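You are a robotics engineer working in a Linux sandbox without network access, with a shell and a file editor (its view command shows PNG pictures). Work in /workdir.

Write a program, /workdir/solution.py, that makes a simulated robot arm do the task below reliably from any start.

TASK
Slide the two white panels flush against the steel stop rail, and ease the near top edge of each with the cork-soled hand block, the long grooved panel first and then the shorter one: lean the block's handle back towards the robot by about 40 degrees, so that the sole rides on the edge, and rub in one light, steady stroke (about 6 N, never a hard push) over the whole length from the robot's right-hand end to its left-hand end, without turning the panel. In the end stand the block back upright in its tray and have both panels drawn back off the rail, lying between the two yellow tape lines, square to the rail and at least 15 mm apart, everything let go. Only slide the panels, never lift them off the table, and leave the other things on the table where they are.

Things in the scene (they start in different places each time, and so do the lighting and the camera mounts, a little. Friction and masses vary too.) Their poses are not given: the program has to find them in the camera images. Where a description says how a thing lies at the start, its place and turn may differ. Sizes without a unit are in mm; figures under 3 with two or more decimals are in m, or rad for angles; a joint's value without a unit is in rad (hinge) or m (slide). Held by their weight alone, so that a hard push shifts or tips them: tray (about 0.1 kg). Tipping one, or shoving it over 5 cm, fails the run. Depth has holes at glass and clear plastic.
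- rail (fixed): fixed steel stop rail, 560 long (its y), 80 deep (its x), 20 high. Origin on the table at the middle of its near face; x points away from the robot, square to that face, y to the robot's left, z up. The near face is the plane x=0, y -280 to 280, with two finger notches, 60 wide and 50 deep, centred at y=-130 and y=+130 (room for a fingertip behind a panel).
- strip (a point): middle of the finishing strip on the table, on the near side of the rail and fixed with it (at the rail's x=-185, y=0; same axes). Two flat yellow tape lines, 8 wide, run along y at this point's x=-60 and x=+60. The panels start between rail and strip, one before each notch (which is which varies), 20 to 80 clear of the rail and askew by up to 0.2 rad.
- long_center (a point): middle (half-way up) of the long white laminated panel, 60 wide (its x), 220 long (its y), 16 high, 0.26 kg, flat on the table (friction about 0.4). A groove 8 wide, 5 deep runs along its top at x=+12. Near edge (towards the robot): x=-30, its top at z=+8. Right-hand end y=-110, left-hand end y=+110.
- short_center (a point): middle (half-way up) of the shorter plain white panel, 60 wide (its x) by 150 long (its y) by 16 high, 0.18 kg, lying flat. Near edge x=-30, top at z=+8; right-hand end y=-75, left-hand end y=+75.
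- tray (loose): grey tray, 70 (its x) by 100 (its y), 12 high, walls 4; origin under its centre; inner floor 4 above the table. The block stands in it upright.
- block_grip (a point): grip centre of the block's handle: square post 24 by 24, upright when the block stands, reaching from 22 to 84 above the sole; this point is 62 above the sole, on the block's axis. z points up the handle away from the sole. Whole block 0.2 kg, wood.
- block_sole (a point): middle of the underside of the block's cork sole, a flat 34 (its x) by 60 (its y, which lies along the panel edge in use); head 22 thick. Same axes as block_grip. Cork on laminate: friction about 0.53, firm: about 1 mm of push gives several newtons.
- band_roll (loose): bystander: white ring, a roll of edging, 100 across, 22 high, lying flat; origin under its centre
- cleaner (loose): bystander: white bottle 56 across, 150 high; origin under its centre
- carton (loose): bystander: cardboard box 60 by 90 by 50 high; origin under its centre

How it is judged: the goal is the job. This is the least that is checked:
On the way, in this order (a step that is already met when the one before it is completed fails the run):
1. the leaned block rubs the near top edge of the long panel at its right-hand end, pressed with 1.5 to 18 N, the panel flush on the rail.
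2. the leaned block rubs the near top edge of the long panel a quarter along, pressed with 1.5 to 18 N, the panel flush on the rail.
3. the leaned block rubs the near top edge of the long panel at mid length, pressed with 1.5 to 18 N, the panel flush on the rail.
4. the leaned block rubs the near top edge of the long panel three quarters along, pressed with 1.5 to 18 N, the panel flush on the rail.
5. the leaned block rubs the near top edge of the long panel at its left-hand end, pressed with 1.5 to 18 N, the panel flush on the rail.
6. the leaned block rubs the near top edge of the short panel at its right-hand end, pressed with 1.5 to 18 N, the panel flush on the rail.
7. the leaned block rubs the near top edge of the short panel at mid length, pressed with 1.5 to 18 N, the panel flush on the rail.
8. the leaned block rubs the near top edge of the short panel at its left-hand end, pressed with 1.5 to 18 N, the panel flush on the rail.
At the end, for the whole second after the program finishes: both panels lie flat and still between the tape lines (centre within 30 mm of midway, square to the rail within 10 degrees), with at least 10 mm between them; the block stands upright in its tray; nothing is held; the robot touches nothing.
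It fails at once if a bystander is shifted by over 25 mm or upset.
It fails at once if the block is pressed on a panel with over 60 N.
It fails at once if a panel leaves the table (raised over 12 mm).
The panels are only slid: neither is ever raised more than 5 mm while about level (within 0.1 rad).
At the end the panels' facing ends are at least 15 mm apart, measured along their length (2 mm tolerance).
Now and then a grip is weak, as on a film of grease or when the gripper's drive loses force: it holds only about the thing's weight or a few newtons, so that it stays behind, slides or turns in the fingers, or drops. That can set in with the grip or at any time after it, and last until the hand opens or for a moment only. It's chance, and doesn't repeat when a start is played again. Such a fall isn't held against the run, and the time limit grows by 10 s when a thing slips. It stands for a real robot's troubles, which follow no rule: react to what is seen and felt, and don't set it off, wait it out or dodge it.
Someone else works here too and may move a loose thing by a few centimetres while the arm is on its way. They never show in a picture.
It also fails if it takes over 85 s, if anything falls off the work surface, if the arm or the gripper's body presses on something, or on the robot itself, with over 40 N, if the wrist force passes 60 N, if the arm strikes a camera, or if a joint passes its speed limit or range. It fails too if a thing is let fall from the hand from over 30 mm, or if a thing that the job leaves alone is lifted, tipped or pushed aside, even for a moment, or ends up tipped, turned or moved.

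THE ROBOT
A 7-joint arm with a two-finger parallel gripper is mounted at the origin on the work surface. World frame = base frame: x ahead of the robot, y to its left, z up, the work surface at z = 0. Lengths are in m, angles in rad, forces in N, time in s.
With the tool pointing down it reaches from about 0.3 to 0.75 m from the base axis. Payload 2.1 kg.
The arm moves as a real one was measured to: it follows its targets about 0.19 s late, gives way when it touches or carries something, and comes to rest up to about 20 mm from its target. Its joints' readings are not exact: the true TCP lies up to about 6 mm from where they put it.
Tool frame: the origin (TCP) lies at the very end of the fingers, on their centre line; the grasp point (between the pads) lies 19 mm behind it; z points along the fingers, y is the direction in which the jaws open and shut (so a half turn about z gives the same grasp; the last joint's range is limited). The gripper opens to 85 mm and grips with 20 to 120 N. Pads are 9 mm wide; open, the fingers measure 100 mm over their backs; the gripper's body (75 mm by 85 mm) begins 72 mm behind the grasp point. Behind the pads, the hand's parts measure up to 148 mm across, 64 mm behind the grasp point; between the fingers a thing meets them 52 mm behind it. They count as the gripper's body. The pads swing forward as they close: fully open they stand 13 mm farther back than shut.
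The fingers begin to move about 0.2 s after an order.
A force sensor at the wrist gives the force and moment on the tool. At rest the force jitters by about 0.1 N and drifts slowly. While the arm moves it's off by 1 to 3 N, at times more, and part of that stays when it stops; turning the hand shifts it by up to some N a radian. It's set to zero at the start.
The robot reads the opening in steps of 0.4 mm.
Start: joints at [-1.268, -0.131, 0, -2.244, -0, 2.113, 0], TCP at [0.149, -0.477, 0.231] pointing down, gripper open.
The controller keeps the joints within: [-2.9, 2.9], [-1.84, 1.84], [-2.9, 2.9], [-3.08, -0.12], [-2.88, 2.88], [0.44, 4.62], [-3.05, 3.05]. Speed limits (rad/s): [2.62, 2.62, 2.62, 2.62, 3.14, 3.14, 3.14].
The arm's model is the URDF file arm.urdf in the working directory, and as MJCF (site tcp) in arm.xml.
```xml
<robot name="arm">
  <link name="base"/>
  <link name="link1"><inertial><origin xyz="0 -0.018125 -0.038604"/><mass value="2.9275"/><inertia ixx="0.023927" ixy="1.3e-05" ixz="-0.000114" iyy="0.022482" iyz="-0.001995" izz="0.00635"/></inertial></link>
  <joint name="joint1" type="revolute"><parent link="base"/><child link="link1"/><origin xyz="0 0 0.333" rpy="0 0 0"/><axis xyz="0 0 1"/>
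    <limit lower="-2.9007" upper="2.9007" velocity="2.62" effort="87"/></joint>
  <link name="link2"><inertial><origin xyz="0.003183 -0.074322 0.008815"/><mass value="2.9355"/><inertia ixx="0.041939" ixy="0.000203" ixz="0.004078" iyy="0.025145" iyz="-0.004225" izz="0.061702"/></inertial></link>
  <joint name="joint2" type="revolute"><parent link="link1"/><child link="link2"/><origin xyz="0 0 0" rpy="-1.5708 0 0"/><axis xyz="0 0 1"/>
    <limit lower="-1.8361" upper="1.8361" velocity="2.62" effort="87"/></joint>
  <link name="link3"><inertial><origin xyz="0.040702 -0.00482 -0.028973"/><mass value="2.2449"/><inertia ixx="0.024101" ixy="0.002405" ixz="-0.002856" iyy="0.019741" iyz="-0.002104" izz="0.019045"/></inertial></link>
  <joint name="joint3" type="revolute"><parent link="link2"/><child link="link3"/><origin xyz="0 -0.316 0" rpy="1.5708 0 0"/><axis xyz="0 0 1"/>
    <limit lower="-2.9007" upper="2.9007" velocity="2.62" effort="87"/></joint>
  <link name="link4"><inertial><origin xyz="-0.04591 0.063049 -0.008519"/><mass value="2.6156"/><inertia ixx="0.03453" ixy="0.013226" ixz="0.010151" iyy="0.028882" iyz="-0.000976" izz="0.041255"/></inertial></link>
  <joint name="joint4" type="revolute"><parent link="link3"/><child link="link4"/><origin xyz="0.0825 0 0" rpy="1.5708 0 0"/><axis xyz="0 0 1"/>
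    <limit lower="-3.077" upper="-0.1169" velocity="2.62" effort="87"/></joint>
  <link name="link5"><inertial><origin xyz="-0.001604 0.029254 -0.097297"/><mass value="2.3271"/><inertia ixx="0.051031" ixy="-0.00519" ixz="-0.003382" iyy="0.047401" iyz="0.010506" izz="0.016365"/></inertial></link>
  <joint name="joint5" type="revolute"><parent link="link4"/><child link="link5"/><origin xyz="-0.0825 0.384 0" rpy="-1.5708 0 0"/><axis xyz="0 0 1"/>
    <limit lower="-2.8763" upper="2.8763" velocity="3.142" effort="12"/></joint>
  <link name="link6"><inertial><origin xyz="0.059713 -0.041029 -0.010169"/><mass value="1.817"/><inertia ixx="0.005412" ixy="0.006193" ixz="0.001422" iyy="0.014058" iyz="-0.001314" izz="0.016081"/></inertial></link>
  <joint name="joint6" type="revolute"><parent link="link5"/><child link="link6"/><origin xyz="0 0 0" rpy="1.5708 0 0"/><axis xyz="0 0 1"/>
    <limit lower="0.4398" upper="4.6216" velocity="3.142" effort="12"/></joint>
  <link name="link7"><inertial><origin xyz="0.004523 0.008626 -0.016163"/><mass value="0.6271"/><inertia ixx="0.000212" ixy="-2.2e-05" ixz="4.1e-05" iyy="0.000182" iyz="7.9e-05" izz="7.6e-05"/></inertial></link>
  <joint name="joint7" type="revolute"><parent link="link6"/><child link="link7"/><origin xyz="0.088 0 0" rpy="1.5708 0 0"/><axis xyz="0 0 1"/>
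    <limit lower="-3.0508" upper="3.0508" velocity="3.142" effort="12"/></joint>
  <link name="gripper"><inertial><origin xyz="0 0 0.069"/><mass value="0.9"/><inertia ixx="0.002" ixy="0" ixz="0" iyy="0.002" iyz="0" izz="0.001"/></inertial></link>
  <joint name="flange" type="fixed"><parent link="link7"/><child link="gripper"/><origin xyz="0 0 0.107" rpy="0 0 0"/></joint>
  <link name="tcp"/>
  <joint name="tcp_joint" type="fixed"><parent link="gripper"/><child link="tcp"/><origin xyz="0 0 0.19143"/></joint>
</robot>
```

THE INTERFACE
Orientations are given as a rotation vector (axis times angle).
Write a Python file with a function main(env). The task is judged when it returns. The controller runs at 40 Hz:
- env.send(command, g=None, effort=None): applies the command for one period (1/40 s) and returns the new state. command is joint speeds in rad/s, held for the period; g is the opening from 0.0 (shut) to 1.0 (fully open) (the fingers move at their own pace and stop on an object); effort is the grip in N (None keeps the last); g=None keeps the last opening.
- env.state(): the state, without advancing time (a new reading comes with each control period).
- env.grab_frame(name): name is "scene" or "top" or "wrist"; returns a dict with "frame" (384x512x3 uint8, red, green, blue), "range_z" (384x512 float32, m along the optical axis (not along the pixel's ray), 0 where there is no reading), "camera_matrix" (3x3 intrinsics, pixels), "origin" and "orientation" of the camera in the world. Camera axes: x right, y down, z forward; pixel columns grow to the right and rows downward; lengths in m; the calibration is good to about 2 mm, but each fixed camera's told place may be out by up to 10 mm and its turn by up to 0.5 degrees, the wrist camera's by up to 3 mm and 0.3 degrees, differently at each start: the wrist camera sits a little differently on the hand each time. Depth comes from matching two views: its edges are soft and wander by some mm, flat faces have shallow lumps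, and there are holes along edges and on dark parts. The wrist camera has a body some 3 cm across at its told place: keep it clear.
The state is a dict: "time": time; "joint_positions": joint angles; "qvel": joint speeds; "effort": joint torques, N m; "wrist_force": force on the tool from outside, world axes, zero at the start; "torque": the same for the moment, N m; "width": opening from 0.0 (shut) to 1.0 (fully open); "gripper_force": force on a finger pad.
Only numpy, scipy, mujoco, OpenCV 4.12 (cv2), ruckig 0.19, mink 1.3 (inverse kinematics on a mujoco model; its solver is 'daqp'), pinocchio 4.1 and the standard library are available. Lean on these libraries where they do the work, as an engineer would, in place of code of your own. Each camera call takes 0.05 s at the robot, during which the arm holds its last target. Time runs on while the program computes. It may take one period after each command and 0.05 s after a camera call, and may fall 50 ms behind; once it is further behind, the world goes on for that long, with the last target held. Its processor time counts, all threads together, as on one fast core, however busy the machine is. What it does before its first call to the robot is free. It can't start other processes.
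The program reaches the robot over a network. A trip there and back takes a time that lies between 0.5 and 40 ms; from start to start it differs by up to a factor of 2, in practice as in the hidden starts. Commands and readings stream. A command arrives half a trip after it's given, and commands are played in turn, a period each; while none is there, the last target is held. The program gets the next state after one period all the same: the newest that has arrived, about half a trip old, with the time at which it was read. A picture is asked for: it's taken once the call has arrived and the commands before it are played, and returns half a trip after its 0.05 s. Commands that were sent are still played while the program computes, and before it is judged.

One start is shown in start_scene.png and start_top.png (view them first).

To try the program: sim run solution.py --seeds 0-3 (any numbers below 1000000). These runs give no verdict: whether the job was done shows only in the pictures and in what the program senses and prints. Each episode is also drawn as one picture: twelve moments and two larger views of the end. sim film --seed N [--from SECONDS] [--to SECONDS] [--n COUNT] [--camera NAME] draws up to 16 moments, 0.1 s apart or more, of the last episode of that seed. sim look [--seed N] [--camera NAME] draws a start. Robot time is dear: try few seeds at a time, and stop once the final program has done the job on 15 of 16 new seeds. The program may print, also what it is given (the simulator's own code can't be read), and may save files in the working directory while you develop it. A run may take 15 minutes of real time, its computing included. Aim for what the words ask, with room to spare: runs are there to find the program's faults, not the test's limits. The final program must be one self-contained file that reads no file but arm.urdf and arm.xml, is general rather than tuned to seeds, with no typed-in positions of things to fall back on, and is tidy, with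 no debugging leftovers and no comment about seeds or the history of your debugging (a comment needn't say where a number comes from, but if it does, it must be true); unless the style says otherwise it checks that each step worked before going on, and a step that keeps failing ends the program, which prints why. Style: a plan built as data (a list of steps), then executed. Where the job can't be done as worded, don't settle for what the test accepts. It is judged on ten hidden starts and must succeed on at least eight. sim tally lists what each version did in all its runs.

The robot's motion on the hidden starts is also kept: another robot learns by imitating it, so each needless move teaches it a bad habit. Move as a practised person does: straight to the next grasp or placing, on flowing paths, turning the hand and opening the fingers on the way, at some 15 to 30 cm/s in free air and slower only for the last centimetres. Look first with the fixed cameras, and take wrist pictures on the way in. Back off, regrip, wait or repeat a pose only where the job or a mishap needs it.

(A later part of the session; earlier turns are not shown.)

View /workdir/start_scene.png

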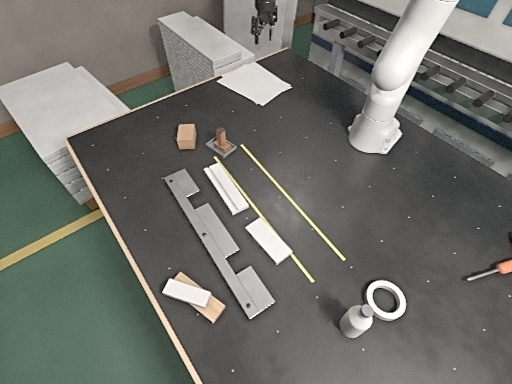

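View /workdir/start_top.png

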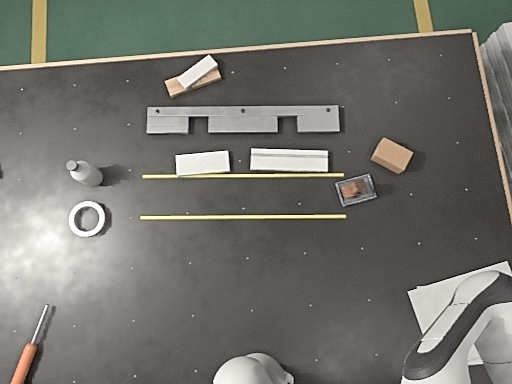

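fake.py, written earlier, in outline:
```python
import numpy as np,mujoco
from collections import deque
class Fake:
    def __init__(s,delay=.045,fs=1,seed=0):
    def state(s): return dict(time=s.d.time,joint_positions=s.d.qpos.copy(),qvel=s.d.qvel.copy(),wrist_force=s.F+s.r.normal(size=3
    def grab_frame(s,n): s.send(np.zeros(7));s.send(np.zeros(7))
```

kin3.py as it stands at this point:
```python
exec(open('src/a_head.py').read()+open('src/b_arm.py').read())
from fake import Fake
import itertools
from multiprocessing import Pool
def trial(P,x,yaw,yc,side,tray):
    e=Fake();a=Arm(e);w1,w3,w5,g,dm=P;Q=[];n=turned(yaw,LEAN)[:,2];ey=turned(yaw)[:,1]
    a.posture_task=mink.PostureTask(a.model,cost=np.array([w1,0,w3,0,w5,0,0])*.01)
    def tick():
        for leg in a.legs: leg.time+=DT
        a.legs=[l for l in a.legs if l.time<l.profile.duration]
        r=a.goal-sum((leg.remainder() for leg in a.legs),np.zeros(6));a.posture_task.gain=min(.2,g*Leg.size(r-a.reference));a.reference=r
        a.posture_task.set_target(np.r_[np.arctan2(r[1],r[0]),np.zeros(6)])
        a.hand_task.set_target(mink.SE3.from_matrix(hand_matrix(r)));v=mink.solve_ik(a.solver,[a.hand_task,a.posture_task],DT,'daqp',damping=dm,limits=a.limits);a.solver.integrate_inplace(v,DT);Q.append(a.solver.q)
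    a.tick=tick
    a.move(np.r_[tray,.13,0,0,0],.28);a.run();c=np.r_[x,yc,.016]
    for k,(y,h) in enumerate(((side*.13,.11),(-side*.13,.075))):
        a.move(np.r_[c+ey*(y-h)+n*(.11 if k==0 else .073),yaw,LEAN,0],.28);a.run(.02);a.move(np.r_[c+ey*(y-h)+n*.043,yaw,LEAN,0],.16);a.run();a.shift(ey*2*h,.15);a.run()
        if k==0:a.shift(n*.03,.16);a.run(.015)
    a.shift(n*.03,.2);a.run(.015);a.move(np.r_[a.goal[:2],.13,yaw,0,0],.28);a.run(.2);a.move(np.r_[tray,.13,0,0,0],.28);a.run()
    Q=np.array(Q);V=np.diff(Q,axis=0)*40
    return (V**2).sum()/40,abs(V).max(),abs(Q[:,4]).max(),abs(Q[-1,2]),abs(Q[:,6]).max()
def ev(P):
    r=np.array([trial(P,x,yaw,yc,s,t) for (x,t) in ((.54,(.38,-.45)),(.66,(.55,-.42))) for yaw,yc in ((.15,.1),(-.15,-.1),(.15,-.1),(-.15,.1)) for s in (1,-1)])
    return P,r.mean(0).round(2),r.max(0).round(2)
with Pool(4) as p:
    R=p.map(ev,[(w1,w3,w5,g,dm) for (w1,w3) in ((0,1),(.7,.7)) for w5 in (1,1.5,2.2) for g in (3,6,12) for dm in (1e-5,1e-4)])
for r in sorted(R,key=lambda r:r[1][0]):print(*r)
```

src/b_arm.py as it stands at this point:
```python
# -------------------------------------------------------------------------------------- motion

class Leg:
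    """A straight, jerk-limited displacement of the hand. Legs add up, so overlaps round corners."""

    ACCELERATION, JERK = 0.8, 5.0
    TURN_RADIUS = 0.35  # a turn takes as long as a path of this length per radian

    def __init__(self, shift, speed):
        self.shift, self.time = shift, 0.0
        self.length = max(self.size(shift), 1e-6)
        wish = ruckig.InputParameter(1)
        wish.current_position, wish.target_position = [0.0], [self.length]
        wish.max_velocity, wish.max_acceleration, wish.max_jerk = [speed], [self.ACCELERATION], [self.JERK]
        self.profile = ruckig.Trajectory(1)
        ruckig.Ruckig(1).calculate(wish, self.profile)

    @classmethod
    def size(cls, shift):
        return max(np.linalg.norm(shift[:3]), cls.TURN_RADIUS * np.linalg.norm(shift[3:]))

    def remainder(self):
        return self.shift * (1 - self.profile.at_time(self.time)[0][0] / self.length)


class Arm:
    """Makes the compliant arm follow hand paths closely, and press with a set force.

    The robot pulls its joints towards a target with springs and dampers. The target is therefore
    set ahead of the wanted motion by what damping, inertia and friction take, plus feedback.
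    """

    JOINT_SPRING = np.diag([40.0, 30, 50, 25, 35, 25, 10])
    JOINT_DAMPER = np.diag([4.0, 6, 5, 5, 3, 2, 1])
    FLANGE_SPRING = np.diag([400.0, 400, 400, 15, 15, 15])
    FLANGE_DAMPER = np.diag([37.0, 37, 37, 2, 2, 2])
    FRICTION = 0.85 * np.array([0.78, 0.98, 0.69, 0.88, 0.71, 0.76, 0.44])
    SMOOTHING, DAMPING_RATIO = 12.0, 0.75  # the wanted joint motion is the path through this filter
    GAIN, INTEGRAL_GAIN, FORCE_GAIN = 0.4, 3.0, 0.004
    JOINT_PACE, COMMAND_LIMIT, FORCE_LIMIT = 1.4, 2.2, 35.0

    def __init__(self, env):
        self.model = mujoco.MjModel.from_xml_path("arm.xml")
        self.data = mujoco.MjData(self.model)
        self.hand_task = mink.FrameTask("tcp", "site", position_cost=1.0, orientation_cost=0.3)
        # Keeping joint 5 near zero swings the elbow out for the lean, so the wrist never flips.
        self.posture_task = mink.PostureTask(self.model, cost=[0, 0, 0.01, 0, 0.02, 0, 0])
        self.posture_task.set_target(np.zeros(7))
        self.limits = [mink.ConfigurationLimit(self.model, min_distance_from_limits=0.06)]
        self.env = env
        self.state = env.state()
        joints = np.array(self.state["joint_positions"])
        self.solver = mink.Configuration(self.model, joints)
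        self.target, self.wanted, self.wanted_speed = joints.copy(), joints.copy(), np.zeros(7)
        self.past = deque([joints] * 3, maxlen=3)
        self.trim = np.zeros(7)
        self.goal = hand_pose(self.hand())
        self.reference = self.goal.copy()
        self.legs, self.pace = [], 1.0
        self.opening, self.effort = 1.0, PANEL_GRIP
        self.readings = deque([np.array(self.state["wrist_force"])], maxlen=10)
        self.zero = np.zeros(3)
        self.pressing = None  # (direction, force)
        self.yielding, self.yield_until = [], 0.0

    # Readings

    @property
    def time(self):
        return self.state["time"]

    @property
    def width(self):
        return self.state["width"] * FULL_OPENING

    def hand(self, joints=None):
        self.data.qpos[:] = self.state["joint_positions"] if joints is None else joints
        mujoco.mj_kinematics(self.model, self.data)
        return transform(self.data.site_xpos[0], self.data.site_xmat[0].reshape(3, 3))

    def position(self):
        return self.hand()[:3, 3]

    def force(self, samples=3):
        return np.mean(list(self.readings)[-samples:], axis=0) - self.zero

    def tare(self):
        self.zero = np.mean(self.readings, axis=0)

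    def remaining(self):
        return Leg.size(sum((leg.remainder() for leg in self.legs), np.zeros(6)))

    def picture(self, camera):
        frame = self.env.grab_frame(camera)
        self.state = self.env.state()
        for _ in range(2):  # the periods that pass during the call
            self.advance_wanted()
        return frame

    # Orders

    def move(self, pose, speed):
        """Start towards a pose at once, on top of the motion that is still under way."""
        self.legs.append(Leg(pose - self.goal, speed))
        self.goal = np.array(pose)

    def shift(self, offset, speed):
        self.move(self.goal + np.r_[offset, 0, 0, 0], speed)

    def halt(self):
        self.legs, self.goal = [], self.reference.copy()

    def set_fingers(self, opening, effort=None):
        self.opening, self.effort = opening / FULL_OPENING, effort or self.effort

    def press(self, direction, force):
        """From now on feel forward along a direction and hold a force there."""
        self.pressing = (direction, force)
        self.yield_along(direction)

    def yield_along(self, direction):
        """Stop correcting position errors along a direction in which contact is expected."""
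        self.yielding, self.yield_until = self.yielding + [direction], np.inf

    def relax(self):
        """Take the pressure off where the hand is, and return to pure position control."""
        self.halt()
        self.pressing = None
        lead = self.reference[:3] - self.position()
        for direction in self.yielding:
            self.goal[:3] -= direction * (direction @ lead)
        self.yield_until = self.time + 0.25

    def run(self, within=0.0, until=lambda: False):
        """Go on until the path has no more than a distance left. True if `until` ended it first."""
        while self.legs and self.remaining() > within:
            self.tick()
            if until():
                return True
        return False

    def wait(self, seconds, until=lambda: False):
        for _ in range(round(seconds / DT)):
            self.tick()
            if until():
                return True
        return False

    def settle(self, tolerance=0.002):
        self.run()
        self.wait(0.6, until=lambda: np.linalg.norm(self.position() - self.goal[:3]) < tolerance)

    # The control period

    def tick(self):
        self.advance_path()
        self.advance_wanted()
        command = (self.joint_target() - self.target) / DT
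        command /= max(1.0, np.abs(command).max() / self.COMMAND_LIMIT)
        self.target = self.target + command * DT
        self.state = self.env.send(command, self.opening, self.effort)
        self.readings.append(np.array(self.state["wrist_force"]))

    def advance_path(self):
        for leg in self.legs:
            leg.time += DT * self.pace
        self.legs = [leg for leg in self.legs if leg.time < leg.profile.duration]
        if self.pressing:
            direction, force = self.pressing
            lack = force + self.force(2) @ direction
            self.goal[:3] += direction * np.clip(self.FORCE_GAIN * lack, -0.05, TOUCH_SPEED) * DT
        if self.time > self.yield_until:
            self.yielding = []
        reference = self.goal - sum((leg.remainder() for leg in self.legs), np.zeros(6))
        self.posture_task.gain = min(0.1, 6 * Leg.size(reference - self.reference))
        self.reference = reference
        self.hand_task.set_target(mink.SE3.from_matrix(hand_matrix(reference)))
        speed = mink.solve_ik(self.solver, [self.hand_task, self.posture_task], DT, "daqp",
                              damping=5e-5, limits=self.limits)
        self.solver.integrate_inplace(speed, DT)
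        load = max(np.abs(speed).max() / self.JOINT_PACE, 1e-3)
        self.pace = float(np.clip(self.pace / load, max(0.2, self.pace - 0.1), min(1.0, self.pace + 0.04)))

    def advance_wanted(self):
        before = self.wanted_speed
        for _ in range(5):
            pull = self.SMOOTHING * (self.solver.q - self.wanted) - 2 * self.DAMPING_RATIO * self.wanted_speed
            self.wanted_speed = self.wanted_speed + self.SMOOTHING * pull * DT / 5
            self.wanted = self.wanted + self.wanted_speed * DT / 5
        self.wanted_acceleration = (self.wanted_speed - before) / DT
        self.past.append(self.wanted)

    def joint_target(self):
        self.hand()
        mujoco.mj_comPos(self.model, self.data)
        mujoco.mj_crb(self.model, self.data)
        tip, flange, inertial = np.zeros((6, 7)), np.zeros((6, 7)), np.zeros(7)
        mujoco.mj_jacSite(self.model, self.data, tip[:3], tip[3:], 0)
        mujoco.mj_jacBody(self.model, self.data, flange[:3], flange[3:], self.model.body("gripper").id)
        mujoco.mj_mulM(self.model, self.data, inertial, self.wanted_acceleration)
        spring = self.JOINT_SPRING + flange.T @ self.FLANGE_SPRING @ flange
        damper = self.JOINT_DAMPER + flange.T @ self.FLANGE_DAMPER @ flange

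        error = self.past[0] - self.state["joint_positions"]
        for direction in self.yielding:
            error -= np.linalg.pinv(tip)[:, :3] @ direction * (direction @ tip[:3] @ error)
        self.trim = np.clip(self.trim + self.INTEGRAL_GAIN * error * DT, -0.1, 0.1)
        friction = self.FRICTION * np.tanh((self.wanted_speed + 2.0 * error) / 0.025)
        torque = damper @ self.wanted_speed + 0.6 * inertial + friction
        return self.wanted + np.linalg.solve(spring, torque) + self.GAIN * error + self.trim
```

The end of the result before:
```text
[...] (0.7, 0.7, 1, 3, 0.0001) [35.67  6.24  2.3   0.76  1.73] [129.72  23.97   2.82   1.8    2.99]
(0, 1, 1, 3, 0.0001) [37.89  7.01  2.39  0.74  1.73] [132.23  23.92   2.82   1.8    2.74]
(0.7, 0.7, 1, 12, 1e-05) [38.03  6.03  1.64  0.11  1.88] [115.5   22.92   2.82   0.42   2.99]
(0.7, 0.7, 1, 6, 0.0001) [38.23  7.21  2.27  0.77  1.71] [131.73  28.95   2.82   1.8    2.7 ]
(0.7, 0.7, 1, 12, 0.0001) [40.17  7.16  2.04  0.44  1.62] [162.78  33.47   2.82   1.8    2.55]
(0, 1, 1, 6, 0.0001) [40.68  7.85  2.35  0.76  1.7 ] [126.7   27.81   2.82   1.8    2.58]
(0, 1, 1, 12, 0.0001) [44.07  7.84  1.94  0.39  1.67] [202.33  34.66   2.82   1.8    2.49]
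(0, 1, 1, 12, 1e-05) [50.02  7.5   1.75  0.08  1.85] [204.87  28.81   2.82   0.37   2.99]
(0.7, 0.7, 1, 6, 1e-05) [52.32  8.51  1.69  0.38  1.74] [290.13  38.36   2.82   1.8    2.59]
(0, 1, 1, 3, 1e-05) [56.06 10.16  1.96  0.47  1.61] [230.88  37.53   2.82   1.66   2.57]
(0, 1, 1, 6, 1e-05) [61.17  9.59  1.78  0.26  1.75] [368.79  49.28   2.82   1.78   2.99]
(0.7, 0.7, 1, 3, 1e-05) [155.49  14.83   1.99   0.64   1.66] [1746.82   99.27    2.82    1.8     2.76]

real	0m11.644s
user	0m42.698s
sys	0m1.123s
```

```bash
cd /workdir; python - <<'E'
s=open('src/b_arm.py').read()
s=s.replace('''    def __init__(self, shift, speed):
        self.shift, self.time = shift, 0.0
        self.length = max(self.size(shift), 1e-6)
''','''    def __init__(self, shift, speed, length=0.0):
        self.shift, self.time = shift, 0.0
        self.length = max(self.size(shift), length, 1e-6)
''')
s=s.replace('''    def remainder(self):
        return self.shift * (1 - self.profile.at_time(self.time)[0][0] / self.length)
''','''    def progress(self):
        return self.profile.at_time(self.time)[0][0] / self.length

    def remainder(self):
        return self.shift * (1 - self.progress())


class Swing(Leg):
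    """A leg that is straight in joint space: it carries the wrist smoothly through its singularity."""

    JOINT_RADIUS = 0.22

    def __init__(self, pose_of, start, end, speed):
        self.pose_of, self.start, self.turn, self.end_pose = pose_of, start, end - start, pose_of(end)
        super().__init__(self.end_pose - pose_of(start), speed, self.JOINT_RADIUS * np.abs(self.turn).max())

    def joints(self):
        return self.start + self.turn * self.progress()

    def remainder(self):
        return self.end_pose - self.pose_of(self.joints())
''')
s=s.replace('''        # Keeping joint 5 near zero swings the elbow out for the lean, so the wrist never flips.
        self.posture_task = mink.PostureTask(self.model, cost=[0, 0, 0.01, 0, 0.02, 0, 0])
        self.posture_task.set_target(np.zeros(7))
''','''        self.elbow_task = mink.PostureTask(self.model, cost=[0, 0, 0.1, 0, 0, 0, 0], gain=0.1)
        self.elbow_task.set_target(np.zeros(7))
        self.wrist_task = mink.PostureTask(self.model, cost=[0, 0, 0, 0, 0.1, 0, 0])
''')
s=s.replace('''    def shift(self, offset''','''    def swing(self, pose, speed):
        """Like move, for a large change of the hand's tilt."""
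        start, end = self.joints_for(self.goal, self.solver.q), self.joints_for(pose)
        if start is None or end is None:
            raise StepFailed("the pose is out of reach")
        self.legs.append(Swing(lambda joints: hand_pose(self.hand(joints)), start, end, speed))
        self.goal = np.array(pose)

    def shift(self, offset''')
s=s.replace('''    # Orders
''','''    def joints_for(self, pose, seed=None):
        """Joint angles for a hand pose, or None if it is out of reach."""
        if seed is None:
            bearing = np.arctan2(pose[1], pose[0])
            outward = hand_matrix(pose)[:2, 2] @ pose[:2] / np.linalg.norm(pose[:2])
            seed = [bearing, 0.4, 0, -2.4, 0, 3.7 if outward > 0.4 else 2.4, np.pi / 2 + bearing - pose[3]]
        solver = mink.Configuration(self.model, np.clip(seed, *(0.95 * self.model.jnt_range.T)))
        self.hand_task.set_target(mink.SE3.from_matrix(hand_matrix(pose)))
        for _ in range(40):
            if np.linalg.norm(self.hand_task.compute_error(solver)) < 3e-4:
                return solver.q
            speed = mink.solve_ik(solver, [self.hand_task, self.elbow_task], 1.0, "daqp",
                                  damping=2e-4, limits=self.limits)
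            solver.integrate_inplace(speed / max(1.0, np.abs(speed).max() / 0.3), 1.0)
        return None

    # Orders
''')
a=s.index("        reference = self.goal - sum");b=s.index("        self.solver.integrate_inplace(speed, DT)")
s=s[:a]+'''        self.reference = self.goal - sum((leg.remainder() for leg in self.legs), np.zeros(6))
        self.hand_task.set_target(mink.SE3.from_matrix(hand_matrix(self.reference)))
        tasks = [self.hand_task, self.elbow_task]
        for leg in self.legs:
            if isinstance(leg, Swing):
                self.wrist_task.set_target(leg.joints())
                tasks = [self.hand_task, self.elbow_task, self.wrist_task]
        speed = mink.solve_ik(self.solver, tasks, DT, "daqp", damping=1e-4, limits=self.limits)
'''+s[b:]
open('src/b_arm.py','w').write(s)
E
cat > kin3.py <<'E'
exec(open('src/a_head.py').read()+open('src/b_arm.py').read())
from fake import Fake
np.set_printoptions(precision=2,suppress=True,linewidth=170)
def trial(x,yaw,yc,side,tray):
    e=Fake();a=Arm(e);Q=[];P=[];n=turned(yaw,LEAN)[:,2];ey=turned(yaw)[:,1]
    def tick(): a.advance_path();Q.append(a.solver.q);P.append(np.r_[(a.hand(a.solver.q)@[0,0,.043,1])[:3],a.pace,np.linalg.norm(a.hand(a.solver.q)[:3,3]-a.reference[:3])])
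    a.tick=tick
    a.move(np.r_[tray,.12,0,0,0],.28);a.run();c=np.r_[x,yc,.016];z=[]
    for k,(y,h) in enumerate(((side*.13,.11),(-side*.13,.075))):
        i=len(Q)
        (a.move if k else a.swing)(np.r_[c+ey*(y-h)+n*.05+UP*(.06 if k==0 else .025),yaw,LEAN,0],.28);a.run(.02)
        if k==0: z+=[np.array(P)[i:,2].min(),np.array(P)[i:,2].max(),(len(Q)-i)/40]
        a.move(np.r_[c+ey*(y-h)+n*.043,yaw,LEAN,0],.16);a.run();a.shift(ey*2*h,.06);a.run()
        a.shift(n*.007+UP*(.06 if k else .025),.16);a.run(.015)
    i=len(Q);a.swing(np.r_[tray,.12,0,0,0],.28);a.run();P=np.array(P);z+=[P[i+10:,2].min(),P[i:,2].max(),(len(Q)-i)/40]
    Q=np.array(Q);V=np.diff(Q,axis=0)*40
    print(x,yaw,yc,side,np.array(z)*[100,100,1,100,100,1],'v %.2f pace %.2f err %.1f'%(abs(V).max(),P[:,3].min(),P[:,4].max()*1e3),Q.min(0)[2:],Q.max(0)[2:])
for (x,t) in ((.54,(.37,-.33)),(.66,(.55,-.45))):
  for yaw,yc in ((.15,.1),(-.15,-.1),(.15,-.1),(-.15,.1)):
    for s in (1,-1): trial(x,yaw,yc,s,t)
E
time python kin3.py
```

```text
0.54 0.15 0.1 1 [5.17 7.7  1.88 5.16 7.94 1.95] v 1.43 pace 0.96 err 0.6 [-0.   -2.87 -0.87  2.11  0.  ] [ 0.01 -2.24  1.25  3.84  1.81]
0.54 0.15 0.1 -1 [7.4  8.14 1.35 7.41 8.22 2.8 ] v 3.82 pace 0.90 err 1.9 [-0.   -2.86 -1.31  2.11  0.  ] [ 0.   -2.24  1.32  3.84  2.19]
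0.54 -0.15 -0.1 1 [5.11 7.7  1.27 5.35 7.89 1.5 ] v 1.85 pace 0.90 err 1.0 [-0.01 -2.88 -1.06  2.11  0.  ] [ 0.   -2.24  1.05  3.84  1.93]
0.54 -0.15 -0.1 -1 [7.64 9.39 1.48 6.93 8.03 2.2 ] v 3.79 pace 0.90 err 2.0 [-0.   -2.86 -1.5   2.11  0.  ] [ 0.01 -2.24  1.12  3.84  2.34]
0.54 0.15 -0.1 1 [6.16 7.87 1.3  7.38 8.06 1.6 ] v 3.48 pace 0.90 err 1.9 [-0.   -2.95 -1.83  2.11  0.  ] [ 0.   -1.97  0.27  3.9   2.52]
0.54 0.15 -0.1 -1 [ 7.7  16.12  1.93  4.98  7.95  2.1 ] v 1.28 pace 1.00 err 0.4 [-0.   -2.97 -2.08  2.11  0.  ] [ 0.04 -1.77  0.16  3.9   2.81]
0.54 -0.15 0.1 1 [6.91 7.79 1.88 5.64 7.95 1.98] v 5.86 pace 0.90 err 3.2 [-0.   -2.95 -0.11  2.11  0.  ] [ 0.02 -1.8   1.96  3.9   1.59]
0.54 -0.15 0.1 -1 [ 5.11  7.7   1.25  7.7  14.35  2.88] v 1.51 pace 0.93 err 0.7 [-0.01 -2.94 -0.39  2.11  0.  ] [ 0.   -1.94  1.96  3.9   1.68]
0.66 0.15 0.1 1 [5.23 7.76 2.25 5.48 7.97 2.3 ] v 1.95 pace 0.67 err 0.6 [-0.01 -2.5  -1.19  2.11  0.  ] [ 0.01 -1.49  1.48  3.62  2.27]
0.66 0.15 0.1 -1 [ 7.7  13.77  1.88  7.67 11.79  3.23] v 6.80 pace 0.72 err 3.1 [-0.01 -2.49 -1.85  2.1   0.  ] [ 0.02 -1.49  1.63  3.62  2.91]
0.66 -0.15 -0.1 1 [5.23 7.7  1.6  5.49 7.91 1.62] v 1.96 pace 0.67 err 0.6 [-0.01 -2.5  -1.2   2.11  0.  ] [ 0.01 -1.49  1.48  3.62  2.27]
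0.66 -0.15 -0.1 -1 [ 7.7  13.8   1.88  7.67 11.76  2.58] v 6.81 pace 0.72 err 3.1 [-0.01 -2.49 -1.85  2.1   0.  ] [ 0.02 -1.49  1.63  3.62  2.92]
0.66 0.15 -0.1 1 [ 7.34  8.44  1.62  7.69 12.48  1.98] v 4.56 pace 0.70 err 1.7 [-0.08 -2.59 -2.06  2.1   0.  ] [ 0.01 -1.42  0.19  3.79  2.99]
Traceback (most recent call last):
  File "/workdir/kin3.py", line 20, in <module>
    for s in (1,-1): trial(x,yaw,yc,s,t)
                     ~~~~~^^^^^^^^^^^^^^
  File "/workdir/kin3.py", line 11, in trial
    (a.move if k else a.swing)(np.r_[c+ey*(y-h)+n*.05+UP*(.06 if k==0 else .025),yaw,LEAN,0],.28);a.run(.02)
    ~~~~~~~~~~~~~~~~~~~~~~~~~~^^^^^^^^^^^^^^^^^^^^^^^^^^^^^^^^^^^^^^^^^^^^^^^^^^^^^^^^^^^^^^^^^^^
  File "<string>", line 276, in swing
StepFailed: the pose is out of reach

real	0m2.602s
user	0m2.944s
sys	0m0.145s
```

```bash
cd /workdir; python - <<'E'
s=open('src/b_arm.py').read()
a=s.index("        self.elbow_task = ");b=s.index("        self.limits =")
s=s[:a]+'''        # Keeping joint 5 near zero swings the elbow out for the lean, so that the wrist never flips.
        self.posture_task = mink.PostureTask(self.model, cost=[0, 0, 0.01, 0, 0.022, 0, 0])
'''+s[b:]
a=s.index("        tasks = [self.hand_task, self.elbow_task]");b=s.index("        self.solver.integrate_inplace(speed, DT)")
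s=s[:a]+'''        swings = [leg for leg in self.legs if isinstance(leg, Swing)]
        self.posture_task.set_target(swings[-1].joints() if swings else np.zeros(7))
        self.posture_task.gain = 1.0 if swings else min(0.1, 8 * Leg.size(self.reference - before))
        speed = mink.solve_ik(self.solver, [self.hand_task, self.posture_task], DT, "daqp",
                              damping=2e-5, limits=self.limits)
'''+s[b:]
s=s.replace("        self.reference = self.goal - sum(","        before, self.reference = self.reference, self.goal - sum(")
a=s.index("    def joints_for");b=s.index("    # Orders")
s=s[:a]+'''    def joints_for(self, pose, near=None):
        """Joint angles for a hand pose (the ones closest to `near`, if given), or None if out of reach."""
        bearing = np.arctan2(pose[1], pose[0])
        seed = [bearing, 0.5, 0, -2.2, 0, 2.6 + pose[4], np.pi / 2 + bearing - pose[3]]
        solver = mink.Configuration(self.model, np.clip(seed, -2.9, 4) if near is None else near)
        self.hand_task.set_target(mink.SE3.from_matrix(hand_matrix(pose)))
        self.posture_task.set_target(np.zeros(7) if near is None else near)
        for step in range(60):
            self.posture_task.gain = 0.4 if step < 12 and near is None else 0.0
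            if not self.posture_task.gain and np.linalg.norm(self.hand_task.compute_error(solver)) < 3e-4:
                return solver.q
            speed = mink.solve_ik(solver, [self.hand_task, self.posture_task], 1.0, "daqp",
                                  damping=1e-4, limits=self.limits)
            solver.integrate_inplace(speed / max(1.0, np.abs(speed).max() / 0.3), 1.0)
        return None

'''+s[b:]
open('src/b_arm.py','w').write(s)
E
sed -i 's/Q.min(0)\[2:\],Q.max(0)\[2:\]/Q.min(0)[1:],Q.max(0)[2:]/' kin3.py; time python kin3.py
```

```text
0.54 0.15 0.1 1 [5.13 7.7  1.88 5.08 7.94 1.95] v 1.49 pace 0.56 err 0.2 [-0.14 -1.02 -2.87 -0.47  2.11  0.  ] [ 0.72 -2.24  0.31  3.83  2.2 ]
0.54 0.15 0.1 -1 [-0.76  7.7   1.25 -0.61  7.81  2.8 ] v 1.47 pace 0.88 err 0.2 [-0.14 -1.19 -2.86 -0.1   2.11  0.  ] [ 1.26 -2.24  0.34  3.84  2.05]
0.54 -0.15 -0.1 1 [5.11 7.7  1.27 4.8  7.85 1.48] v 1.78 pace 0.57 err 0.3 [-0.14 -0.97 -2.88 -0.46  2.11  0.  ] [ 0.88 -2.24  0.3   3.84  2.09]
0.54 -0.15 -0.1 -1 [-1.19  7.7   1.27  0.62  7.88  2.35] v 1.48 pace 0.86 err 0.3 [-0.14 -1.16 -2.86 -0.08  2.11  0.  ] [ 1.24 -2.24  0.37  3.84  1.93]
0.54 0.15 -0.1 1 [-0.37  7.7   1.35 -2.16  7.7   1.6 ] v 1.63 pace 0.59 err 0.2 [-0.14 -0.1  -2.95 -0.52  2.11  0.  ] [ 1.41 -2.24  0.24  3.91  1.6 ]
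0.54 0.15 -0.1 -1 [-1.47  7.7   1.18  4.98  7.95  2.1 ] v 1.28 pace 1.00 err 0.4 [-0.14 -0.   -2.97 -0.09  2.11  0.  ] [ 1.15 -2.24  0.16  3.91  1.54]
0.54 -0.15 0.1 1 [-1.8   7.7   2.33  3.42  7.92  2.38] v 2.46 pace 0.50 err 0.6 [-0.14 -1.4  -2.95 -0.18  2.11  0.  ] [ 0.04 -2.24  0.54  3.91  2.66]
0.54 -0.15 0.1 -1 [ 5.1   7.7   1.25 -2.5   7.78  2.88] v 1.27 pace 1.00 err 0.2 [-0.14 -1.19 -2.94 -0.38  2.11  0.  ] [ 0.14 -2.24  0.38  3.9   2.56]
0.66 0.15 0.1 1 [5.17 7.84 2.27 5.07 7.97 2.3 ] v 1.44 pace 0.76 err 0.1 [-0.12 -0.73 -2.51 -0.14  2.11  0.  ] [ 0.66 -1.49  0.12  3.62  2.13]
0.66 0.15 0.1 -1 [2.97 7.7  1.4  3.25 7.97 3.2 ] v 1.24 pace 1.00 err 0.1 [-0.12 -0.78 -2.49 -0.03  2.11  0.  ] [ 0.83 -1.49  0.13  3.62  2.03]
0.66 -0.15 -0.1 1 [5.17 7.7  1.6  5.07 7.91 1.62] v 1.44 pace 0.76 err 0.1 [-0.12 -0.73 -2.51 -0.14  2.11  0.  ] [ 0.66 -1.49  0.12  3.62  2.13]
0.66 -0.15 -0.1 -1 [2.97 7.7  1.15 3.26 7.94 2.55] v 1.27 pace 1.00 err 0.2 [-0.12 -0.78 -2.49 -0.03  2.11  0.  ] [ 0.83 -1.49  0.13  3.62  2.03]
0.66 0.15 -0.1 1 [3.5  7.7  1.57 2.34 7.82 1.6 ] v 1.51 pace 0.75 err 0.1 [-0.12 -0.12 -2.59 -0.17  2.11  0.  ] [ 0.93 -1.49  0.1   3.68  1.6 ]
0.66 0.15 -0.1 -1 [1.86 7.7  1.12 5.13 7.97 2.48] v 0.97 pace 1.00 err 0.2 [-0.12 -0.   -2.6  -0.03  2.11  0.  ] [ 0.86 -1.49  0.07  3.68  1.54]
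0.66 -0.15 0.1 1 [2.75 7.7  2.3  4.08 7.96 2.33] v 1.46 pace 0.74 err 0.1 [-0.12 -0.91 -2.59 -0.08  2.11  0.  ] [ 0.03 -1.49  0.16  3.68  2.54]
0.66 -0.15 0.1 -1 [5.1  7.7  1.4  1.32 7.91 3.25] v 1.23 pace 1.00 err 0.1 [-0.12 -0.9  -2.6  -0.08  2.1   0.  ] [ 0.27 -1.49  0.16  3.67  2.48]

real	0m2.974s
user	0m3.457s
sys	0m0.081s
```

```bash
cd /workdir; python - <<'E'
s=open('src/b_arm.py').read()
s=s.replace('''        return self.end_pose - self.pose_of(self.joints())
''','''        rest = self.end_pose - self.pose_of(self.joints())
        rest[2] = super().remainder()[2]  # the joint path would sag towards the table
        return rest
''')
s=s.replace('"""A leg that is straight in joint space: it carries','"""A leg that follows a joint-space line: it carries')
open('src/b_arm.py','w').write(s)
s=open('kin3.py').read()
s=s.replace("    Q=np.array(Q);","    cv2.polylines(im,[(np.c_[.6-P[:,1],.9-P[:,0]]*1000).astype('i4')],False,np.random.randint(0,200,3).tolist())\n    Q=np.array(Q);").replace("def trial","im=np.full((700,1200,3),255,'u1')\ndef trial")+"cv2.imwrite('m.png',im)\n"
open('kin3.py','w').write(s)
E
python kin3.py
```

View /workdir/m.png

```text
0.54 0.15 0.1 1 [7.62 8.08 1.93 7.62 8.09 1.98] v 1.78 pace 0.56 err 1.8 [-0.14 -1.02 -2.87 -0.47  2.11  0.  ] [ 0.72 -2.24  0.31  3.83  2.2 ]
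0.54 0.15 0.1 -1 [ 4.08 10.69  1.7   6.82  8.08  2.98] v 25.71 pace 0.20 err 54.6 [-0.14 -1.66 -2.86 -0.1   2.11  0.  ] [ 1.83 -2.24  0.82  3.84  2.05]
0.54 -0.15 -0.1 1 [7.63 8.07 1.27 7.18 8.06 1.7 ] v 6.36 pace 0.30 err 7.2 [-0.14 -0.97 -2.88 -0.46  2.11  0.  ] [ 0.88 -2.24  0.3   3.84  2.09]
0.54 -0.15 -0.1 -1 [ 7.4  10.39  1.6   6.5   8.13  2.55] v 26.45 pace 0.20 err 31.5 [-0.14 -1.69 -2.86 -0.08  2.11  0.  ] [ 1.67 -2.24  0.6   3.84  1.93]
0.54 0.15 -0.1 1 [7.5  8.36 1.98 6.98 8.24 2.3 ] v 17.48 pace 0.20 err 10.8 [-0.74 -2.26 -2.92 -0.05  2.11  0.  ] [ 0.43 -2.24  0.67  4.01  1.15]
0.54 0.15 -0.1 -1 [7.5  8.02 1.45 7.62 8.1  2.1 ] v 1.50 pace 0.40 err 0.5 [-0.14 -0.   -2.97 -0.09  2.11  0.  ] [ 1.18 -2.24  0.16  3.91  1.54]
0.54 -0.15 0.1 1 [ 4.35 29.24  2.9   7.67  8.23  2.23] v 45.16 pace 0.20 err 205.8 [-0.77 -0.59 -2.93 -1.26  2.11  0.  ] [ 2.21 -2.24  0.08  4.    2.99]
0.54 -0.15 0.1 -1 [7.63 8.07 1.38 7.45 8.08 3.15] v 3.30 pace 0.22 err 1.1 [-0.14 -1.32 -2.94 -0.4   2.11  0.  ] [ 0.14 -2.24  0.38  3.9   2.56]
0.66 0.15 0.1 1 [7.62 8.09 2.25 7.62 8.1  2.3 ] v 1.44 pace 0.76 err 0.1 [-0.12 -0.73 -2.51 -0.14  2.11  0.  ] [ 0.66 -1.49  0.12  3.62  2.13]
0.66 0.15 0.1 -1 [7.62 8.07 1.4  7.61 8.11 3.2 ] v 1.24 pace 1.00 err 0.1 [-0.12 -0.78 -2.49 -0.03  2.11  0.  ] [ 0.83 -1.49  0.13  3.62  2.03]
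0.66 -0.15 -0.1 1 [7.62 8.08 1.6  7.62 8.09 1.62] v 1.44 pace 0.76 err 0.1 [-0.12 -0.73 -2.51 -0.14  2.11  0.  ] [ 0.66 -1.49  0.12  3.62  2.13]
0.66 -0.15 -0.1 -1 [7.63 8.04 1.15 7.61 8.1  2.55] v 1.42 pace 0.96 err 0.2 [-0.12 -0.78 -2.49 -0.03  2.11  0.  ] [ 0.83 -1.49  0.13  3.62  2.03]
0.66 0.15 -0.1 1 [7.62 8.09 1.57 7.62 8.09 1.6 ] v 1.51 pace 0.75 err 0.1 [-0.12 -0.12 -2.59 -0.17  2.11  0.  ] [ 0.94 -1.49  0.1   3.68  1.6 ]
0.66 0.15 -0.1 -1 [7.62 8.04 1.12 7.62 8.11 2.48] v 1.19 pace 1.00 err 0.2 [-0.12 -0.   -2.6  -0.03  2.11  0.  ] [ 0.86 -1.49  0.07  3.68  1.54]
0.66 -0.15 0.1 1 [7.62 8.1  2.3  7.62 8.1  2.33] v 1.46 pace 0.74 err 0.1 [-0.12 -0.92 -2.59 -0.08  2.11  0.  ] [ 0.03 -1.49  0.16  3.68  2.54]
0.66 -0.15 0.1 -1 [7.63 8.09 1.4  7.6  8.11 3.25] v 1.33 pace 1.00 err 0.1 [-0.12 -0.9  -2.6  -0.08  2.1   0.  ] [ 0.28 -1.49  0.16  3.67  2.48]
```

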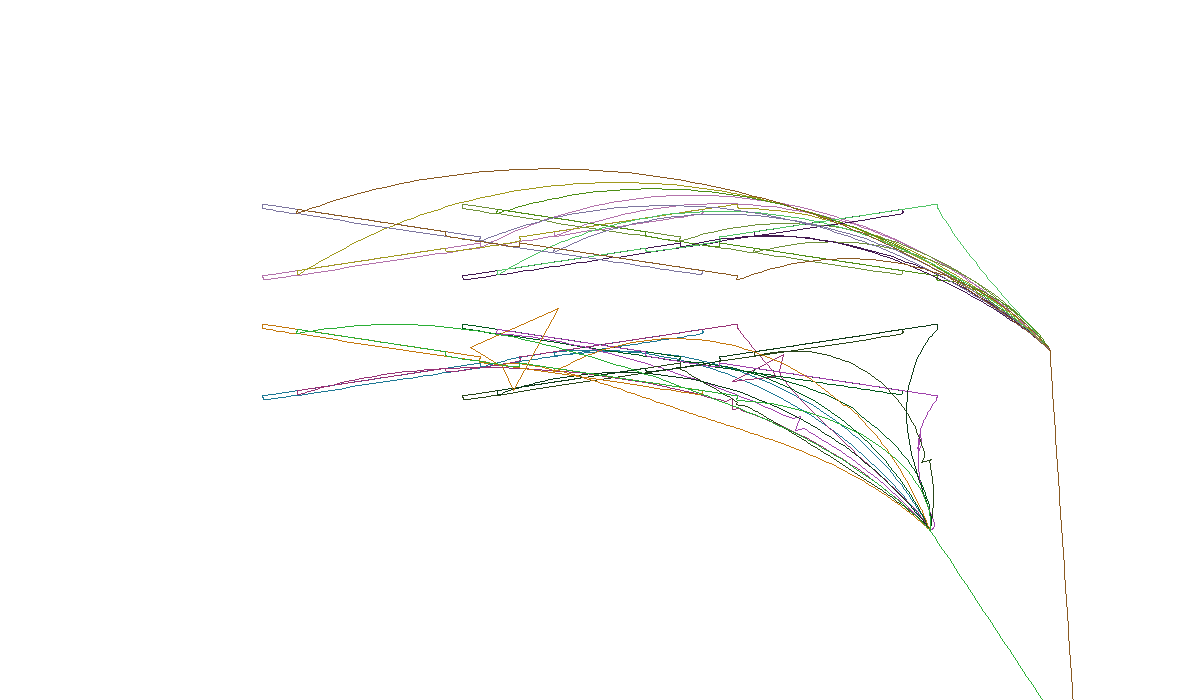

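```bash
cd /workdir; python - <<'E'
s=open('src/b_arm.py').read()
a=s.index("class Swing");b=s.index("class Arm")
s=s[:a]+'''class Swing(Leg):
    """A leg along an arc in joint space, which carries the wrist smoothly through its singularity."""

    JOINT_RADIUS = 0.22

    def __init__(self, pose_of, start, middle, end, speed):
        self.pose_of, self.end_pose = pose_of, pose_of(end)
        self.start, self.turn, self.bulge = start, end - start, middle - (start + end) / 2
        super().__init__(self.end_pose - pose_of(start), speed, self.JOINT_RADIUS * np.abs(self.turn).max())

    def joints(self):
        part = self.progress()
        return self.start + part * self.turn + 4 * part * (1 - part) * self.bulge

    def remainder(self):
        return self.end_pose - self.pose_of(self.joints())


'''+s[b:]
s=s.replace('''        self.legs.append(Swing(lambda joints: hand_pose(self.hand(joints)), start, end, speed))
''','''        middle, halfway = (start + end) / 2, (self.goal[:3] + pose[:3]) / 2 + 0.01 * UP
        for _ in range(3):  # bend the arc so that the hand does not sag on the way
            miss = halfway - self.hand(middle)[:3, 3]
            middle = middle + np.linalg.pinv(self.jacobians(middle)[0] * [[1], [1], [1], [0.1], [0.1], [0.1]],
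                                             rcond=0.03)[:, :3] @ miss
        self.legs.append(Swing(lambda joints: hand_pose(self.hand(joints)), start, middle, end, speed))
''')
s=s.replace('''    def position(self):''','''    def jacobians(self, joints=None):
        """Jacobians of the TCP and of the flange."""
        self.hand(joints)
        mujoco.mj_comPos(self.model, self.data)
        tip, flange = np.zeros((2, 6, 7))
        mujoco.mj_jacSite(self.model, self.data, tip[:3], tip[3:], 0)
        mujoco.mj_jacBody(self.model, self.data, flange[:3], flange[3:], self.model.body("gripper").id)
        return tip, flange

    def position(self):''')
a=s.index("    def joint_target");b=s.index("        mujoco.mj_mulM")
s=s[:a]+'''    def joint_target(self):
        tip, flange = self.jacobians()
        inertial = np.zeros(7)
        mujoco.mj_crb(self.model, self.data)
'''+s[b:]
a=s.index("    def advance_path");b=s.index("    def advance_wanted")
s=s[:a]+'''    def advance_path(self):
        joints = self.solver.q
        swinging = any(isinstance(leg, Swing) for leg in self.legs)
        carried = np.zeros(7)
        for leg in self.legs:
            carried -= leg.joints()
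            leg.time += DT * self.pace
            carried += leg.joints()
        self.solver.update(joints + carried)
        self.legs = [leg for leg in self.legs if leg.time < leg.profile.duration]
        if self.pressing:
            direction, force = self.pressing
            lack = force + self.force(2) @ direction
            self.goal[:3] += direction * np.clip(self.FORCE_GAIN * lack, -0.05, TOUCH_SPEED) * DT
        if self.time > self.yield_until:
            self.yielding = []

        before, self.reference = self.reference, self.goal - sum((leg.remainder() for leg in self.legs), np.zeros(6))
        self.hand_task.set_target(mink.SE3.from_matrix(hand_matrix(self.reference)))
        self.posture_task.gain = 0.0 if swinging else min(0.05, 6 * Leg.size(self.reference - before))
        speed = mink.solve_ik(self.solver, [self.hand_task, self.posture_task], DT, "daqp",
                              damping=1e-4, limits=self.limits)
        self.solver.integrate_inplace(speed, DT)
        load = max(np.abs(self.solver.q - joints).max() / DT / self.JOINT_PACE, 1e-3)
        self.pace = float(np.clip(self.pace / load, max(0.2, self.pace - 0.05), min(1.0, self.pace + 0.03)))

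'''+s[b:]
s=s.replace("        self.posture_task.set_target(np.zeros(7) if near is None else near)\n","")
s=s.replace("0.022, 0, 0])\n","0.022, 0, 0])\n        self.posture_task.set_target(np.zeros(7))\n")
s=s.replace('''        return self.shift * (1 - self.progress())
''','''        return self.shift * (1 - self.progress())

    def joints(self):
        """The part of the joint motion that the leg sets itself, rather than through the hand pose."""
        return np.zeros(7)
''')
open('src/b_arm.py','w').write(s)
E
python kin3.py
```

View /workdir/m.png

```text
0.54 0.15 0.1 1 [7.7  8.8  1.9  7.7  8.77 1.95] v 1.44 pace 0.74 err 0.2 [-0.28 -0.91 -2.93 -0.8   2.11  0.  ] [ 0.18 -2.24  0.51  3.84  1.97]
0.54 0.15 0.1 -1 [ 4.51 11.18  1.27  4.05 11.1   2.8 ] v 1.49 pace 0.82 err 0.2 [-0.43 -0.94 -2.91 -0.1   2.11  0.  ] [ 1.27 -2.24  0.88  3.86  1.58]
0.54 -0.15 -0.1 1 [7.7  8.71 1.27 7.7  8.81 1.48] v 1.43 pace 0.73 err 0.2 [-0.18 -0.78 -2.89 -0.88  2.11  0.  ] [ 0.43 -2.24  0.55  3.84  1.82]
0.54 -0.15 -0.1 -1 [ 5.12 10.69  1.25  7.11  9.28  2.2 ] v 1.47 pace 0.83 err 0.3 [-0.25 -0.59 -2.86 -0.08  2.11  0.  ] [ 1.25 -2.24  0.94  3.86  1.53]
0.54 0.15 -0.1 1 [ 2.71 12.44  1.4   3.29 11.83  1.62] v 1.48 pace 0.76 err 0.2 [-0.22 -0.   -2.95 -0.68  2.11  0.  ] [ 1.43 -2.24  0.37  3.92  1.49]
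0.54 0.15 -0.1 -1 [7.01 9.52 1.18 7.7  9.21 2.1 ] v 1.36 pace 1.00 err 0.1 [-0.32  0.   -2.99 -0.04  2.11  0.  ] [ 1.17 -2.22  0.29  3.93  1.52]
0.54 -0.15 0.1 1 [ 0.91 13.15  2.45  4.24 11.    2.33] v 1.56 pace 0.68 err 0.5 [-0.32 -1.41 -2.94 -0.31  2.11  0.  ] [ 0.15 -2.24  0.52  3.93  2.63]
0.54 -0.15 0.1 -1 [ 7.7   8.82  1.27  4.66 12.67  2.92] v 1.42 pace 0.88 err 0.1 [-0.22 -1.19 -2.94 -0.38  2.11  0.  ] [ 0.2  -2.24  0.79  3.9   2.33]
0.66 0.15 0.1 1 [7.7  8.99 2.27 7.7  9.   2.3 ] v 1.43 pace 0.82 err 0.1 [-0.12 -0.7  -2.53 -0.32  2.1   0.  ] [ 0.59 -1.49  0.22  3.62  2.02]
0.66 0.15 0.1 -1 [ 7.5   9.13  1.4   6.83 10.46  3.2 ] v 1.15 pace 1.00 err 0.1 [-0.12 -0.74 -2.49 -0.04  2.1   0.  ] [ 0.83 -1.49  0.31  3.62  1.86]
0.66 -0.15 -0.1 1 [7.7  8.85 1.6  7.7  8.87 1.62] v 1.43 pace 0.82 err 0.1 [-0.12 -0.7  -2.51 -0.32  2.1   0.  ] [ 0.59 -1.49  0.22  3.62  2.02]
0.66 -0.15 -0.1 -1 [7.66 8.97 1.18 7.12 9.61 2.55] v 1.42 pace 0.98 err 0.1 [-0.12 -0.74 -2.49 -0.04  2.1   0.  ] [ 0.83 -1.49  0.31  3.62  1.85]
0.66 0.15 -0.1 1 [7.2  9.42 1.57 7.1  9.29 1.6 ] v 1.45 pace 0.91 err 0.1 [-0.12 -0.   -2.59 -0.25  2.1   0.  ] [ 0.93 -1.49  0.24  3.68  1.46]
0.66 0.15 -0.1 -1 [7.7  8.86 1.15 7.7  9.15 2.48] v 1.22 pace 1.00 err 0.1 [-0.12  0.   -2.61 -0.04  2.1   0.  ] [ 0.87 -1.49  0.2   3.68  1.41]
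0.66 -0.15 0.1 1 [ 6.46 10.12  2.3   7.21  9.59  2.33] v 1.44 pace 0.87 err 0.1 [-0.12 -0.92 -2.58 -0.21  2.1   0.  ] [ 0.09 -1.49  0.17  3.68  2.52]
0.66 -0.15 0.1 -1 [ 7.7   8.96  1.38  6.59 10.4   3.25] v 1.37 pace 1.00 err 0.1 [-0.12 -0.92 -2.6  -0.08  2.1   0.  ] [ 0.27 -1.49  0.34  3.68  2.38]
```

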